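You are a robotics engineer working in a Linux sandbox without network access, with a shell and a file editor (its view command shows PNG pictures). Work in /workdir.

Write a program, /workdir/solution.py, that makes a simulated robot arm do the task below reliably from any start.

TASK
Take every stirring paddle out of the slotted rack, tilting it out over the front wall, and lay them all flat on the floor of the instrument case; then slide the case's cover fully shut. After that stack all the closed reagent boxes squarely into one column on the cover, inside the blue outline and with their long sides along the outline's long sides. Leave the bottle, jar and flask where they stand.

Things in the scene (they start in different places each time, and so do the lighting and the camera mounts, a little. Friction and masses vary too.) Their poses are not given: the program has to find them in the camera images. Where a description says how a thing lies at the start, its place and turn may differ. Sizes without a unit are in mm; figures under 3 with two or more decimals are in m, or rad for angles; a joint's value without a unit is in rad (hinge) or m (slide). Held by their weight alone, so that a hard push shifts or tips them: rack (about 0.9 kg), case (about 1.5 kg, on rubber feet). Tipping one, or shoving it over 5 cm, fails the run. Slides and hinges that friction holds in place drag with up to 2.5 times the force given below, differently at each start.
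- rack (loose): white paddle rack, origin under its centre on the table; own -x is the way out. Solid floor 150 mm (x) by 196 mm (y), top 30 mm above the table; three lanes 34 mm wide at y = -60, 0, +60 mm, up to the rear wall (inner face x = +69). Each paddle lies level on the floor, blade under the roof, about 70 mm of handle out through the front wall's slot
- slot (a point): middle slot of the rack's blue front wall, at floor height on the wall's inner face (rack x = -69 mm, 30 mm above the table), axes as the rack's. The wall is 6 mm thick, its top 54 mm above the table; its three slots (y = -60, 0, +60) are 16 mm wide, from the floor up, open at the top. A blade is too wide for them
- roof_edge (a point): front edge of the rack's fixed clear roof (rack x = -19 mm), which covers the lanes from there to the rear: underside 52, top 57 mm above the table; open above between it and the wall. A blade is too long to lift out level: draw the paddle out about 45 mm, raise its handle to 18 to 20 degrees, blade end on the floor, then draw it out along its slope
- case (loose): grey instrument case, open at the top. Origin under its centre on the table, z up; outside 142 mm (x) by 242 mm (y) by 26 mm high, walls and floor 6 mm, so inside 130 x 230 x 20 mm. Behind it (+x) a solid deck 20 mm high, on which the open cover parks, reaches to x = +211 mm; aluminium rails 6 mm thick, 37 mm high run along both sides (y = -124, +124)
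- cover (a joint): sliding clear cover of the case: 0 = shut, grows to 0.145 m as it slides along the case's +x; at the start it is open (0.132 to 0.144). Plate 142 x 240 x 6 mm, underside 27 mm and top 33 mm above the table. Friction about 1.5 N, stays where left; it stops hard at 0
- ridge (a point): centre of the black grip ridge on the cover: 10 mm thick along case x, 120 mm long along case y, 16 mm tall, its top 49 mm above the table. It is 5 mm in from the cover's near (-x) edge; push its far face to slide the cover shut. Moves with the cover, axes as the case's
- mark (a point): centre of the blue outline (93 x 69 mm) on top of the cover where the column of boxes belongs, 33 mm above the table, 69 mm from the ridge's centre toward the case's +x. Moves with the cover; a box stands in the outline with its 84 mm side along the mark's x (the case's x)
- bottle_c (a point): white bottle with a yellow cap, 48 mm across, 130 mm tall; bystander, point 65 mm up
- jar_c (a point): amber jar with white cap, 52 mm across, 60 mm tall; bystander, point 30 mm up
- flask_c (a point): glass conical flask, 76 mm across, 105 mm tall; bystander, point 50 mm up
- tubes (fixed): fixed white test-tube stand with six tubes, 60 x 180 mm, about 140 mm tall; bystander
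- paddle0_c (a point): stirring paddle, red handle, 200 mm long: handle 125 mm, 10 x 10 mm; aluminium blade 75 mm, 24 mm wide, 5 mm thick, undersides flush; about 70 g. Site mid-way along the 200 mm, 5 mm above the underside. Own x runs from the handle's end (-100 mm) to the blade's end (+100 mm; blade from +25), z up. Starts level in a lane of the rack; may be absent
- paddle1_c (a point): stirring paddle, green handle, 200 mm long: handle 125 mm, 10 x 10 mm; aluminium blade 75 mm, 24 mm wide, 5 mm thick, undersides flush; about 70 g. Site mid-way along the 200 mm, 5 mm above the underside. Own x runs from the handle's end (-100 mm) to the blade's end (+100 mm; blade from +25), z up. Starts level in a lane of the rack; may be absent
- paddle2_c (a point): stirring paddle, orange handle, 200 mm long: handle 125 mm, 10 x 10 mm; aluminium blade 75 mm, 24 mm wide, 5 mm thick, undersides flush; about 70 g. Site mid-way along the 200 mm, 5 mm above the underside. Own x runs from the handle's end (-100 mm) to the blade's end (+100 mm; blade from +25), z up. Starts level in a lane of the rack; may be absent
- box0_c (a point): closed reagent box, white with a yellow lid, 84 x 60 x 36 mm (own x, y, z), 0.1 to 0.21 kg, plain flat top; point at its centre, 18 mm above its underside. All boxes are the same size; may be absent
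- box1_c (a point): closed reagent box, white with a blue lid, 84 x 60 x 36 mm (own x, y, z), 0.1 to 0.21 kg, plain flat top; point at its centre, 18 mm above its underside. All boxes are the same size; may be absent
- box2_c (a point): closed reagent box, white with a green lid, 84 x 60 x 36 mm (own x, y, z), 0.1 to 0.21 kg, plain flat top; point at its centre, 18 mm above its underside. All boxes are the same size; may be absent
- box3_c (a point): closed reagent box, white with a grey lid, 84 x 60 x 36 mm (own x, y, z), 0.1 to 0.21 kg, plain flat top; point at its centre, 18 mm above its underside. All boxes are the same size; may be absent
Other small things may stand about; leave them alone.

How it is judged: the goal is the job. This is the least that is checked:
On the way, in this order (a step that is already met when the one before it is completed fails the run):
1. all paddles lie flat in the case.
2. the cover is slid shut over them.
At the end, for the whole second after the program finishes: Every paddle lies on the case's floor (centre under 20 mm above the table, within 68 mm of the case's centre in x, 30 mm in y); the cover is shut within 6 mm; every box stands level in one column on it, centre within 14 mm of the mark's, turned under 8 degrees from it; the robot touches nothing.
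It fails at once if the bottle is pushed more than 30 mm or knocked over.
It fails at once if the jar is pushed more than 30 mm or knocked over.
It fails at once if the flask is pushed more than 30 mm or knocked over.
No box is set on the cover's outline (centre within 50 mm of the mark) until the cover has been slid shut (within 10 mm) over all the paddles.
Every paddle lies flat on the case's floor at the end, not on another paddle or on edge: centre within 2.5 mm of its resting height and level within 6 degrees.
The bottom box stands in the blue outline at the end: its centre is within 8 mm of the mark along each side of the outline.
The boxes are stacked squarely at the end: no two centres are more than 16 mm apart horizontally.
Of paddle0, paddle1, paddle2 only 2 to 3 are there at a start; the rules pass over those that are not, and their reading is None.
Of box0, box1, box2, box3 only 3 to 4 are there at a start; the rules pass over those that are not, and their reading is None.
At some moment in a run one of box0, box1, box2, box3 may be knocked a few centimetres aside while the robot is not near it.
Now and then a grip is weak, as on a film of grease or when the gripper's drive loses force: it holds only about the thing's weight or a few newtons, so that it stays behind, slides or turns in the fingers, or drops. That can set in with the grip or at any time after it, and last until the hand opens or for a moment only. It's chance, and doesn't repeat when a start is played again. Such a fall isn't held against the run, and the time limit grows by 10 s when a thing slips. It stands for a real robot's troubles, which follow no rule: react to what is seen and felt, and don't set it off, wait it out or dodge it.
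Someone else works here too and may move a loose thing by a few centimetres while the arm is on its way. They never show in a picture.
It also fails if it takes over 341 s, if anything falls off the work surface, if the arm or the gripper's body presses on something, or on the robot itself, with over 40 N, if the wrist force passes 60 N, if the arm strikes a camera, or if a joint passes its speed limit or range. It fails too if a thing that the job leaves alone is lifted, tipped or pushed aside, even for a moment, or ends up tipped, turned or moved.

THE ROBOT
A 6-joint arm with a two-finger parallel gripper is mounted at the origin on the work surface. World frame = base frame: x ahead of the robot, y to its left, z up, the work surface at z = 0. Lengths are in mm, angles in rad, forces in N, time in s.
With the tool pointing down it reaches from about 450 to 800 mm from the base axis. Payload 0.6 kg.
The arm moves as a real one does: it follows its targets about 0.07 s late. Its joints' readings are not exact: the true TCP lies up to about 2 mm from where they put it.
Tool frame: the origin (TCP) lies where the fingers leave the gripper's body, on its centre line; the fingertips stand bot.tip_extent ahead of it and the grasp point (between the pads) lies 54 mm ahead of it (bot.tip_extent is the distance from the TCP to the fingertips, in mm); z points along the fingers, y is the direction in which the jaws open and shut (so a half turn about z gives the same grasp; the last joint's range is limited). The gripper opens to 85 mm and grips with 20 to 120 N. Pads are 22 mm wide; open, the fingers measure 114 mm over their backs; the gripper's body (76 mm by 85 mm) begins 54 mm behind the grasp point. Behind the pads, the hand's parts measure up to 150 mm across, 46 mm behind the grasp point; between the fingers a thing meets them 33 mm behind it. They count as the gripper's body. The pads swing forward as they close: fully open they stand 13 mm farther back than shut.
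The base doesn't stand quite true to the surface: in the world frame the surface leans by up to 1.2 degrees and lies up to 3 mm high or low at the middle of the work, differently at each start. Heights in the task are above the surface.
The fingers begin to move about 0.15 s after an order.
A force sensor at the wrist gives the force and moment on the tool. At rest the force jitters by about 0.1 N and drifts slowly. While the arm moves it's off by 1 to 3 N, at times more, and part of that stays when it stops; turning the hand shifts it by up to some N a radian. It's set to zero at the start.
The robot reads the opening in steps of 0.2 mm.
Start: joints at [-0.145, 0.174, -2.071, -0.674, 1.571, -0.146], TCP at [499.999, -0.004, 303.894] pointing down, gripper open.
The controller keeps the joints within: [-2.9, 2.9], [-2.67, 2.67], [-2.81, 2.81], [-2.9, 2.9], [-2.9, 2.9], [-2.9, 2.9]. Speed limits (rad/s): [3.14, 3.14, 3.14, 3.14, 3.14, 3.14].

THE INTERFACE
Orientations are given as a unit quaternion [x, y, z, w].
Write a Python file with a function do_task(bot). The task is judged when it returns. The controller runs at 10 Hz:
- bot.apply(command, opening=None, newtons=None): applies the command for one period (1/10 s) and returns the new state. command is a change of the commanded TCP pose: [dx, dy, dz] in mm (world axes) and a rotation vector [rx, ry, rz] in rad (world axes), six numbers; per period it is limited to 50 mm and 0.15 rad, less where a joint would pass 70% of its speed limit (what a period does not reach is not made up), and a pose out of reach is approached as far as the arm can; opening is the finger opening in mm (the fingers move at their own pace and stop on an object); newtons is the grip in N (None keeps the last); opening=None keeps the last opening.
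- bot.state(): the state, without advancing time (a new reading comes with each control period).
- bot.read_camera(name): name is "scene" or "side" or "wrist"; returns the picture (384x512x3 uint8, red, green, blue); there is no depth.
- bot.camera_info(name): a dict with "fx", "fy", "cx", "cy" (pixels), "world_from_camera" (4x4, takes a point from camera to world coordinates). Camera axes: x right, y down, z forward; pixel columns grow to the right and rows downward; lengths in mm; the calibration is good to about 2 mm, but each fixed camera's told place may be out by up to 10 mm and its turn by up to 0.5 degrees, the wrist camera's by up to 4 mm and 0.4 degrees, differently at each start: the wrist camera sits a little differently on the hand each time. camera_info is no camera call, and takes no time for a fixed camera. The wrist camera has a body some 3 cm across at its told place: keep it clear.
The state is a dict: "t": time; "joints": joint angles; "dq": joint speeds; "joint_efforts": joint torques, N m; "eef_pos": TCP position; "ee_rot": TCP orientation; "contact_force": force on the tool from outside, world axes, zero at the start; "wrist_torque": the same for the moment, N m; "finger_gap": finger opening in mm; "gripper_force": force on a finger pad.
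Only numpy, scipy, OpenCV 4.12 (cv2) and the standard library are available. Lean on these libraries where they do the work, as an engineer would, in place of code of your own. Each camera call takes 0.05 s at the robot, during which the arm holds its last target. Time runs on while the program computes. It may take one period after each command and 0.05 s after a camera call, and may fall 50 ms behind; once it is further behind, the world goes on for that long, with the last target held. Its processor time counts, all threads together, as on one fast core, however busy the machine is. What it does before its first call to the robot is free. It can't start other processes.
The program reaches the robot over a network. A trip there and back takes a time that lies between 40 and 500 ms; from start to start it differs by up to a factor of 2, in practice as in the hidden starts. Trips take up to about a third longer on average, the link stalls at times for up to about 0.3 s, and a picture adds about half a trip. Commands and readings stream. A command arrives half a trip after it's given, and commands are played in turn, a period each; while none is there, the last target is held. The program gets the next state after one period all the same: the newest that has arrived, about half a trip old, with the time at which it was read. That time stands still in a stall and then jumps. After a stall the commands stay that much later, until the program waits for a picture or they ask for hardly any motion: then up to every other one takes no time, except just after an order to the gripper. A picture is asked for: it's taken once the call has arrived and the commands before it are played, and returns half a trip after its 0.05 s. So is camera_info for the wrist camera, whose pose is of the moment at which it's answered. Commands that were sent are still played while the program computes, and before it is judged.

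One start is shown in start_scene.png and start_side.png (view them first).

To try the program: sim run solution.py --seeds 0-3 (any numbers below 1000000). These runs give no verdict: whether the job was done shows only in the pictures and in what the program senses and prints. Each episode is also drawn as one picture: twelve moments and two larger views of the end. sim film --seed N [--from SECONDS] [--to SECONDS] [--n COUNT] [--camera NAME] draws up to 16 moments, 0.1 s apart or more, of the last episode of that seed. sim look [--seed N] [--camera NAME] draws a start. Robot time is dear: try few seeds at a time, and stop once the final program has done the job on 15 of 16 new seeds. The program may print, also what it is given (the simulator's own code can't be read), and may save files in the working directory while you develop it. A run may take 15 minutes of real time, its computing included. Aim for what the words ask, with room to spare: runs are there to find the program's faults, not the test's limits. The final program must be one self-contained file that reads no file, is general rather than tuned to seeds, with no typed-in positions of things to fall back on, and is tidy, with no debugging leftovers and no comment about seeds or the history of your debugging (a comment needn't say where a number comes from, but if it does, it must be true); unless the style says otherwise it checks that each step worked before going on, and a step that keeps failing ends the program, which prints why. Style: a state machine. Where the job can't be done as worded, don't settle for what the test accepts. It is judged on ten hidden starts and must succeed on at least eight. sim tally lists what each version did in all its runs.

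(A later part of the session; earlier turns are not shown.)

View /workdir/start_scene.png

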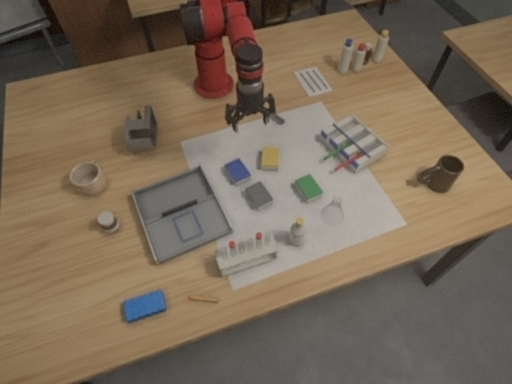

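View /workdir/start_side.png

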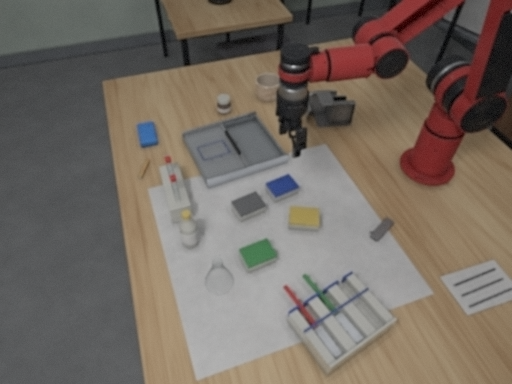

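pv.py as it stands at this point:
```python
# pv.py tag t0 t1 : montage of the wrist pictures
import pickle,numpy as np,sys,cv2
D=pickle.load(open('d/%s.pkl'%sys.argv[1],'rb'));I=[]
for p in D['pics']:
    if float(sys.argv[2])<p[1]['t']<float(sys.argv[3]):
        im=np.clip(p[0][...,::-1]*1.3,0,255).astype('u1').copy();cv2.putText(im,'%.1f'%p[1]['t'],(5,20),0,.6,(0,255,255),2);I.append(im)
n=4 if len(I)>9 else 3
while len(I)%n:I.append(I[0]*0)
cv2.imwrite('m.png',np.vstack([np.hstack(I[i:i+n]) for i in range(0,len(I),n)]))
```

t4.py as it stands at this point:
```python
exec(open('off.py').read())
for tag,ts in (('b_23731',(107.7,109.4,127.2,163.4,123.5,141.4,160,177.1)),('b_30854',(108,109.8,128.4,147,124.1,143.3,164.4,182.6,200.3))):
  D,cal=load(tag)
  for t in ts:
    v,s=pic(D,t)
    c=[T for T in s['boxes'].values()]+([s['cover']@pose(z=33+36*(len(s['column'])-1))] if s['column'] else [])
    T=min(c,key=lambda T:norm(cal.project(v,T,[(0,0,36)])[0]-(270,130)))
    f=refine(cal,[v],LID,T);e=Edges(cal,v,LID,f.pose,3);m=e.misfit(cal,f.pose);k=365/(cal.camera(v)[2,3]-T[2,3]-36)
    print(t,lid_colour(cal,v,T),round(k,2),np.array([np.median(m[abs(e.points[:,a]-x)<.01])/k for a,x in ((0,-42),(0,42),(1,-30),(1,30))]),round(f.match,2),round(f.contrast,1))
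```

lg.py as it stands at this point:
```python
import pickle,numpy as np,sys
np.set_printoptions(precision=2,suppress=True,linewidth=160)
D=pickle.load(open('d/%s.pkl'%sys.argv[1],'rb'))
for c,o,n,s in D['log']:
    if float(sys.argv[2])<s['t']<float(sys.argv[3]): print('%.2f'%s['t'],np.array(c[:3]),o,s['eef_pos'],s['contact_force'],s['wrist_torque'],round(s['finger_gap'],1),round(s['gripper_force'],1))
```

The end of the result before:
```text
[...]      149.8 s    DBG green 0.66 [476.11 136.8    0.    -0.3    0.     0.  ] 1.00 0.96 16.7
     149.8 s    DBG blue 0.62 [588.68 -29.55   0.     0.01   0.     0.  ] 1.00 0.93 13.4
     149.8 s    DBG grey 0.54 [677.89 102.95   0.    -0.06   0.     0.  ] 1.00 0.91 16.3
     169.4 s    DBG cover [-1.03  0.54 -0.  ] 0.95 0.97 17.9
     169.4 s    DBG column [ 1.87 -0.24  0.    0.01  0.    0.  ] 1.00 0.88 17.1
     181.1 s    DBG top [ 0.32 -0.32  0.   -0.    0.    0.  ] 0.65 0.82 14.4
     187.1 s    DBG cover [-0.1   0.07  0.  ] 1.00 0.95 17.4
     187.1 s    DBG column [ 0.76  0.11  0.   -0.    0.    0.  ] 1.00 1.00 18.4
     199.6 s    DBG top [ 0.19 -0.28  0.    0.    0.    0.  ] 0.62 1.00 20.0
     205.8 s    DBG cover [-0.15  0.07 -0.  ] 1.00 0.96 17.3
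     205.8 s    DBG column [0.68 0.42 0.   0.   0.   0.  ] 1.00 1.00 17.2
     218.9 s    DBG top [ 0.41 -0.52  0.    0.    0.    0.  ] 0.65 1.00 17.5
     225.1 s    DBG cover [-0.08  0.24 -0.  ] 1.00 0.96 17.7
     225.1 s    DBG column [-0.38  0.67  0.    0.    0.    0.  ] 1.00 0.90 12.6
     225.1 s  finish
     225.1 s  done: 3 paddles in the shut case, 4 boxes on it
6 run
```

```bash
cd /workdir; awk '/^seed 5: /,/^seed 7: /' c1.txt | awk '$1>60 && $1<135' | grep -v -E "DBG (cal|grey|blue|green|yellow)" | cut -c1-120 | sed -n 18,115p; python3 pv.py c_18037 86 122; cp m.png m2.png;  python3 pv.py c_27100 135 200
```

View /workdir/m2.png

View /workdir/m.png

```text
      91.5 s  draw_paddle
      96.2 s    the paddle did not follow the hand out of its lane
      96.2 s  seek_paddle
     102.3 s    DBG seek [526.06 338.7   32.61   1.29  -0.     0.  ] 1.00 0.88 [np.float64(13.80105592807134), np.float6
     102.3 s  grasp_paddle
     108.6 s  draw_paddle
     108.6 s  lift_paddle
     110.6 s  level_paddle
     111.6 s    DBG held [-1.04  0.11 -0.01  0.    0.06  0.  ] f=78 gap=6.7
     111.6 s  carry_paddle
     115.3 s    DBG held [27.06  0.1  -3.35  0.    0.12  0.  ] f=79 gap=6.7
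     115.3 s    it has slid 27 mm and turned 7 degrees in the fingers
     115.3 s    DBG cover [  2.13 -31.39  -0.02] 0.53 0.70 9.3
     115.3 s  lay_paddle
     118.8 s    the paddle met something above the case's floor
     118.8 s  carry_paddle
     121.0 s    DBG held [14.49  0.11  0.13 -0.   -0.03 -0.  ] f=79 gap=6.7
     121.0 s    it has slid 14 mm and turned -2 degrees in the fingers
     121.0 s    DBG cover [ 0.16  0.12 -0.  ] 0.57 0.68 9.1
     121.0 s  lay_paddle
     123.5 s    the paddle met something above the case's floor
     123.5 s  carry_paddle
     125.7 s    DBG held [-0.29  0.03  0.14 -0.    0.   -0.  ] f=79 gap=6.7
     125.7 s    DBG cover [0.03 0.   0.  ] 0.56 0.66 8.6
     125.7 s  lay_paddle
     128.5 s    the paddle met something above the case's floor
     128.5 s  carry_paddle
     130.9 s    DBG held [ 0.06  0.05 -0.03 -0.   -0.   -0.  ] f=79 gap=6.7
     130.9 s    DBG cover [0.03 0.12 0.  ] 0.56 0.67 8.7
     130.9 s  lay_paddle
     133.3 s    the paddle met something above the case's floor
     133.3 s  giving up: the paddle met something above the case's floor
      60.3 s  grasp_paddle
      65.3 s  draw_paddle
      70.2 s    the paddle did not follow the hand out of its lane
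      70.2 s  seek_paddle
      76.2 s    DBG seek [476.92 350.26  31.81   1.54  -0.03  -0.  ] 1.00 0.73 [np.float64(9.602101740737757), np.float6
      76.2 s  grasp_paddle
      82.6 s  draw_paddle
      82.6 s  lift_paddle
      84.5 s  level_paddle
      85.5 s    DBG held [21.54 -0.23  1.05  0.    0.07  0.  ] f=79 gap=7.2
      85.5 s    it has slid 22 mm and turned 4 degrees in the fingers
      85.5 s  carry_paddle
      89.7 s    DBG held [14.07 -0.02 -0.76  0.    0.05 -0.  ] f=80 gap=7.1
      89.7 s    it has slid 14 mm and turned 3 degrees in the fingers
      89.7 s    DBG cover [  4.1  -35.74  -0.03] 0.48 0.80 10.1
      89.7 s  lay_paddle
      94.5 s    DBG laid at 30.5
      95.5 s  check_paddles
      97.0 s    DBG cover [ 0.17  0.41 -0.  ] 0.63 0.98 13.6
      97.0 s    DBG [-35.46   0.6    6.     1.57   0.     0.  ] 1.00 1.00
      97.0 s    DBG [ 35.95 -14.53   6.     1.57   0.     0.  ] 1.00 0.68
      97.0 s    a paddle does not lie right in the case
      97.0 s  next_paddle
      97.0 s  seek_paddle
     103.0 s    DBG seek [ 560.8  -306.95   24.39    1.5     0.19    0.  ] 1.00 0.90 [np.float64(19.048899521430332), np
     103.0 s  grasp_paddle
     109.5 s  draw_paddle
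     109.5 s  lift_paddle
     111.5 s  level_paddle
     113.0 s    DBG held [ 0.85  0.21 -0.04 -0.   -0.03  0.  ] f=78 gap=6.7
     113.0 s  carry_paddle
     114.3 s    DBG held [ 0.47  0.28 -0.05  0.   -0.06  0.  ] f=78 gap=6.7
     114.3 s    DBG cover [-0.18 -0.34 -0.  ] 0.62 0.75 9.4
     114.3 s  lay_paddle
     117.6 s    DBG laid at 4.5
     118.6 s  check_paddles
     120.6 s    DBG cover [0.08 0.27 0.  ] 0.63 0.97 13.4
     120.6 s    DBG [-35.38   0.4    6.     1.57   0.     0.  ] 1.00 1.00
     120.6 s    DBG [33.42 -0.64  6.    1.56  0.    0.  ] 1.00 0.89
     120.6 s  next_paddle
     120.6 s  shut_cover
     123.2 s    DBG cover [-1.13 -0.13 -0.  ] 0.87 0.85 14.3
     132.0 s    DBG stop True 0.0
     133.0 s  check_cover
```

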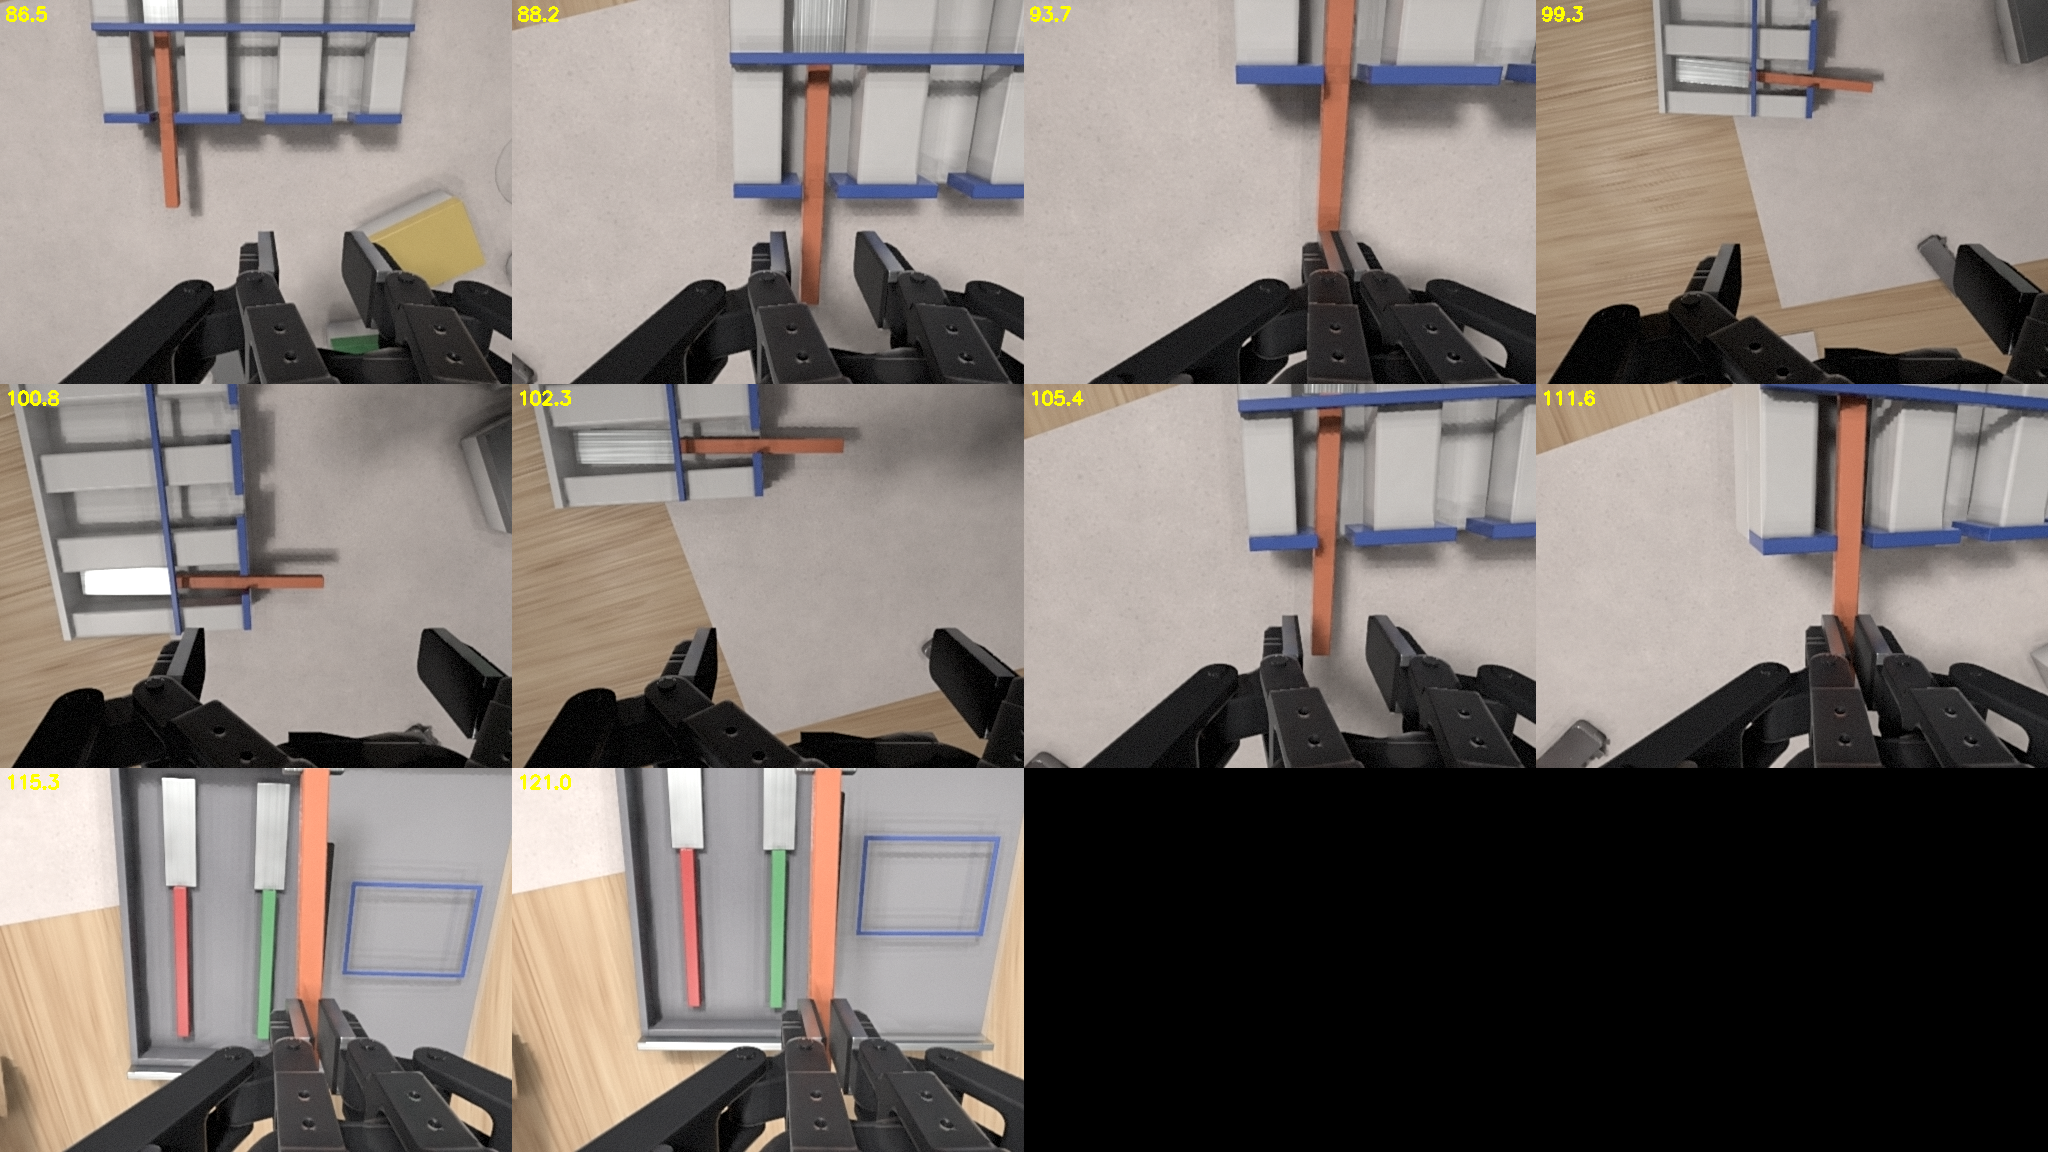

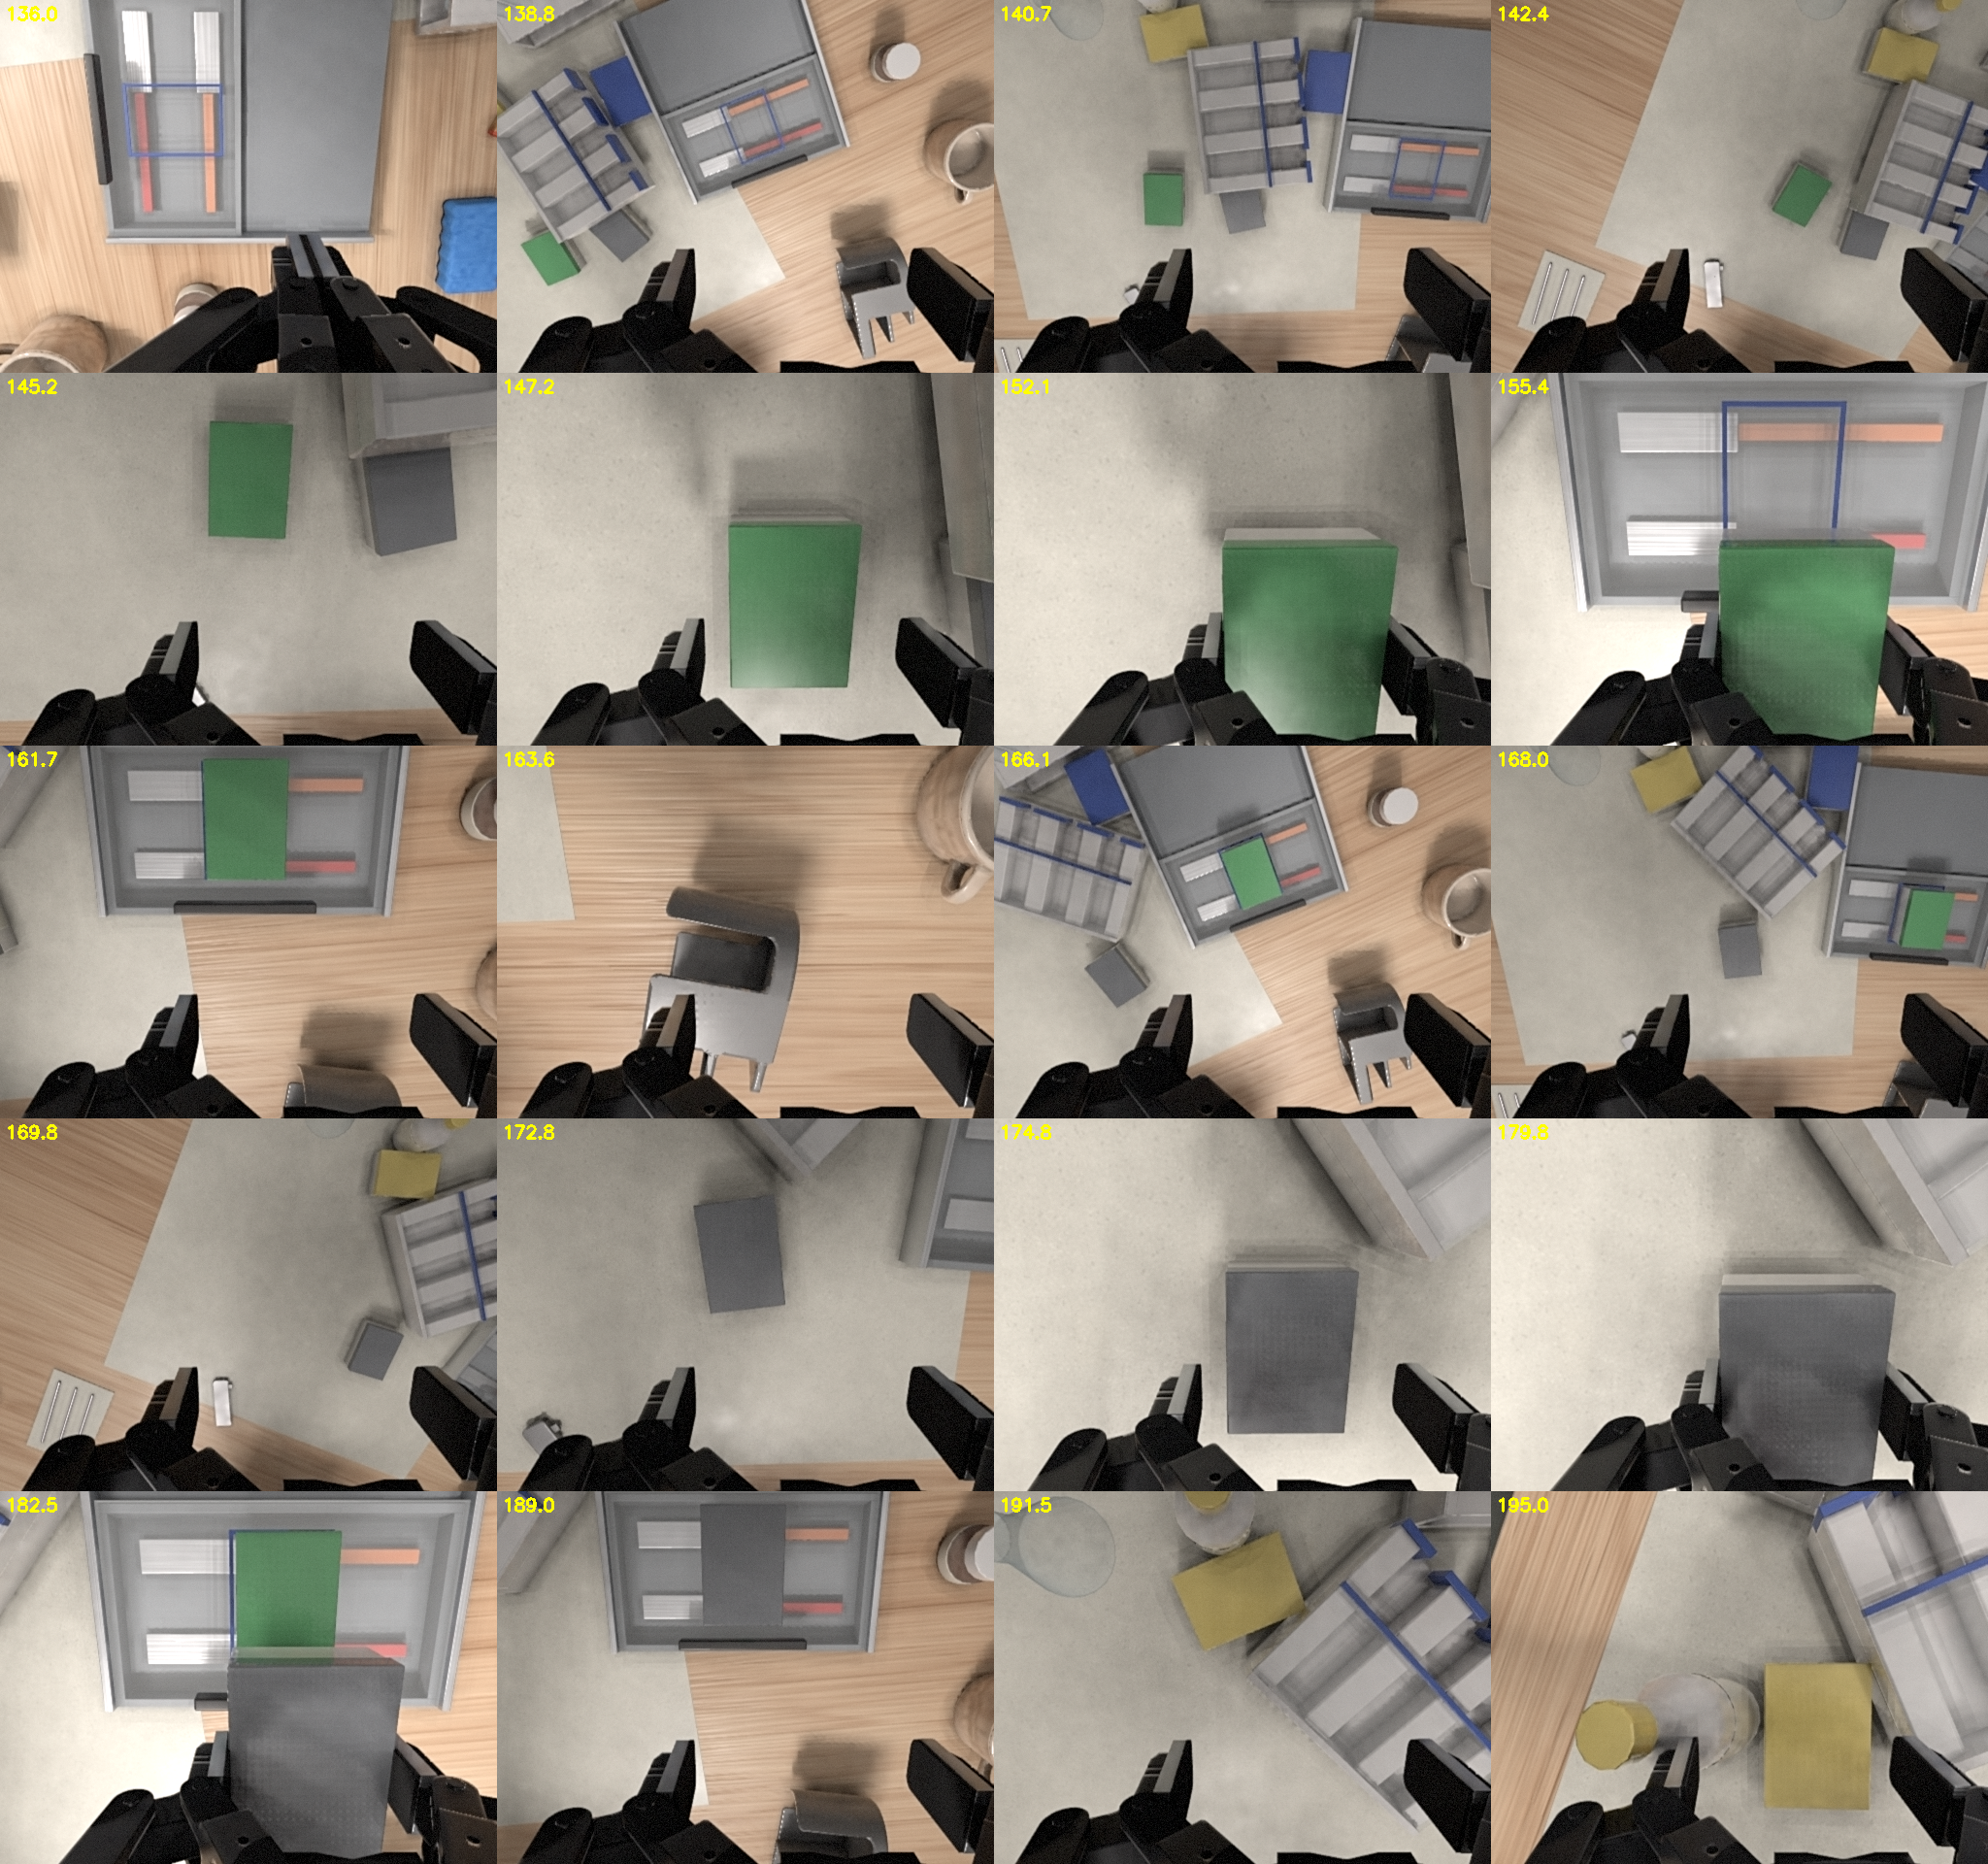

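```bash
cd /workdir; cat > t4.py <<'E'
exec(open('off.py').read())
O=[]
for tag,t in (('c_6975',14.1),('c_6975',102),('c_37495',14.1),('c_37495',100.8),('c_92929',14),('c_92929',127.9),('c_23731',48),('c_23731',134.9),('c_27100',14),('c_27100',136),('a_18037',14),('a_18037',123.4)):
    D,cal=load(tag);v,s=pic(D,t)
    f=refine(cal,[v],COVER,search(cal,v,OUTLINE,s['cover'],turns(8,2),40)[0][1])
    x0=-235 if t<50 else -95
    H=cal.homography(v,f.pose@pose(z=26))@np.array([[1/3,0,x0],[0,1/3,-135],[0,0,1]])
    im=cv2.warpPerspective(np.clip(v.rgb[...,::-1]*1.5,0,255).astype('u1'),H,(1000,330),flags=cv2.WARP_INVERSE_MAP|cv2.INTER_CUBIC)
    q=cover_travel(cal,[v],f.pose,*((128,148) if t<50 else (-6,12)));qq=140 if t<50 else 0
    for x in (-71,-65,65,71,211): cv2.line(im,(int((x-3-qq-x0)*3),300),(int((x-3-qq-x0)*3),330),(0,0,255))
    cv2.putText(im,'%s %.1f'%(tag,q),(300,200),0,.8,(0,0,255),2);O.append(im)
cv2.imwrite('m.png',np.vstack([np.hstack(O[i:i+2]) for i in range(0,12,2)]))
E
python3 t4.py; python3 lg.py c_18037 91 96.5 | cut -c1-125 | sed -n '1~2p'; python3 pv.py c_6975 40 81;cp m.png m2.png; python3 t4.py
```

View /workdir/m.png

View /workdir/m2.png

```text
91.06 [0. 0. 0.] None [509.58 270.75 108.37] [ 0.66 -0.21  1.26] [ 0.   -0.15 -0.01] 7.2 79.7
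91.28 [0. 0. 0.] None [509.38 270.7  108.15] [ 0.05 -0.28  0.22] [-0.01 -0.03 -0.  ] 9.7 8.2
91.47 [0. 0. 0.] None [509.4  270.7  108.17] [-0.04 -0.18 -0.02] [-0.02  0.01  0.01] 9.8 2.9
91.52 [0.4  1.68 3.63] None [509.39 270.7  108.18] [-0.17 -0.27 -0.23] [-0.02  0.02  0.  ] 9.8 2.8
91.88 [0.51 2.16 4.72] None [509.07 272.18 110.93] [ 0.12 -0.79 -0.91] [-0.05  0.03  0.01] 9.8 2.3
92.07 [-0.56 -3.16  1.05] None [509.11 273.47 114.45] [-0.58 -1.05 -1.25] [-0.03  0.02  0.01] 9.8 2.7
92.27 [-0.9  -4.84 -0.08] None [510.33 273.85 122.59] [ 0.14 -0.21 -0.38] [ 0.06 -0.04  0.01] 0.0 0.0
92.46 [-0.9  -4.84 -0.08] None [507.99 263.98 121.4 ] [-0.36 -0.19 -0.23] [ 0.05  0.03 -0.  ] 0.0 0.0
92.67 [-0.9  -4.84 -0.08] None [506.47 253.37 121.76] [ 0.04 -0.5   0.1 ] [0.04 0.01 0.02] 0.0 0.0
92.88 [-0.9  -4.84 -0.08] None [504.72 243.72 121.74] [-0.49  0.05  0.05] [ 0.05  0.01 -0.01] 0.0 0.0
93.08 [-0.23 -1.21 -0.02] None [502.93 234.07 121.61] [-0.32 -0.52 -0.52] [0.04 0.02 0.  ] 0.0 0.0
93.28 [0. 0. 0.] None [501.92 228.65 121.47] [-0.07 -0.49 -0.26] [0.03 0.01 0.01] 0.0 0.0
93.47 [0. 0. 0.] None [501.92 228.56 121.5 ] [ 0.01 -0.3   0.02] [0.03 0.01 0.01] 0.0 0.0
93.82 [ 0.18  0.95 -0.28] None [501.91 228.6  121.51] [-0.12 -0.35  0.11] [ 0.02 -0.01  0.01] 0.0 0.0
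94.02 [ 0.71  3.82 -1.14] None [502.41 231.08 121.07] [-0.18 -0.85 -0.04] [0.02 0.01 0.02] 0.0 0.0
94.21 [ 0.71  3.82 -1.15] None [503.64 238.52 118.46] [ 0.18 -0.73 -0.71] [ 0.01 -0.    0.01] 0.0 0.0
94.41 [ 0.71  3.82 -1.16] None [505.29 246.16 116.23] [ 0.36 -1.11  0.85] [-0.11  0.02  0.02] 0.0 0.4
94.62 [ 0.71  3.82 -1.17] None [506.97 253.37 113.72] [-0.39 -2.81  1.99] [-0.56  0.14  0.  ] 0.0 1.2
94.81 [ 0.71  3.82 -1.18] None [508.88 261.34 112.65] [-3.19 -4.91  7.94] [-0.82  0.54  0.05] -0.0 4.2
95.01 [0. 0. 0.] None [510.2  265.67 112.95] [0.75 1.58 2.04] [ 0.23 -0.06 -0.  ] -0.0 1.0
95.22 [0. 0. 0.] None [508.86 262.53 112.5 ] [-0.02 -0.09  1.17] [ 0.06 -0.01  0.01] -0.0 0.6
95.42 [0. 0. 0.] None [508.76 261.75 112.42] [0.01 0.02 0.59] [ 0.05 -0.01  0.  ] -0.0 0.4
95.62 [0. 0. 0.] None [508.75 261.28 112.36] [ 0.   -0.45 -0.18] [-0.03 -0.    0.  ] 23.6 0.0
95.80 [-0.03 -0.09  5.62] None [508.34 261.15 112.84] [-0.22 -0.52 -0.54] [-0.02  0.02  0.02] 23.9 0.0
96.02 [-0.04 -0.12  7.5 ] None [508.73 261.13 125.41] [-0.27  0.07 -0.07] [-0.01  0.02  0.01] 23.9 0.0
96.22 [-0.01 -0.03  1.87] None [508.97 261.04 139.97] [ 0.07 -0.48 -0.04] [-0.04  0.02  0.02] 23.9 0.0
96.42 [-0.01 -0.02  1.53] None [508.56 260.82 142.74] [-0.16 -0.41 -0.38] [-0.01  0.    0.01] 23.9 0.0
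```

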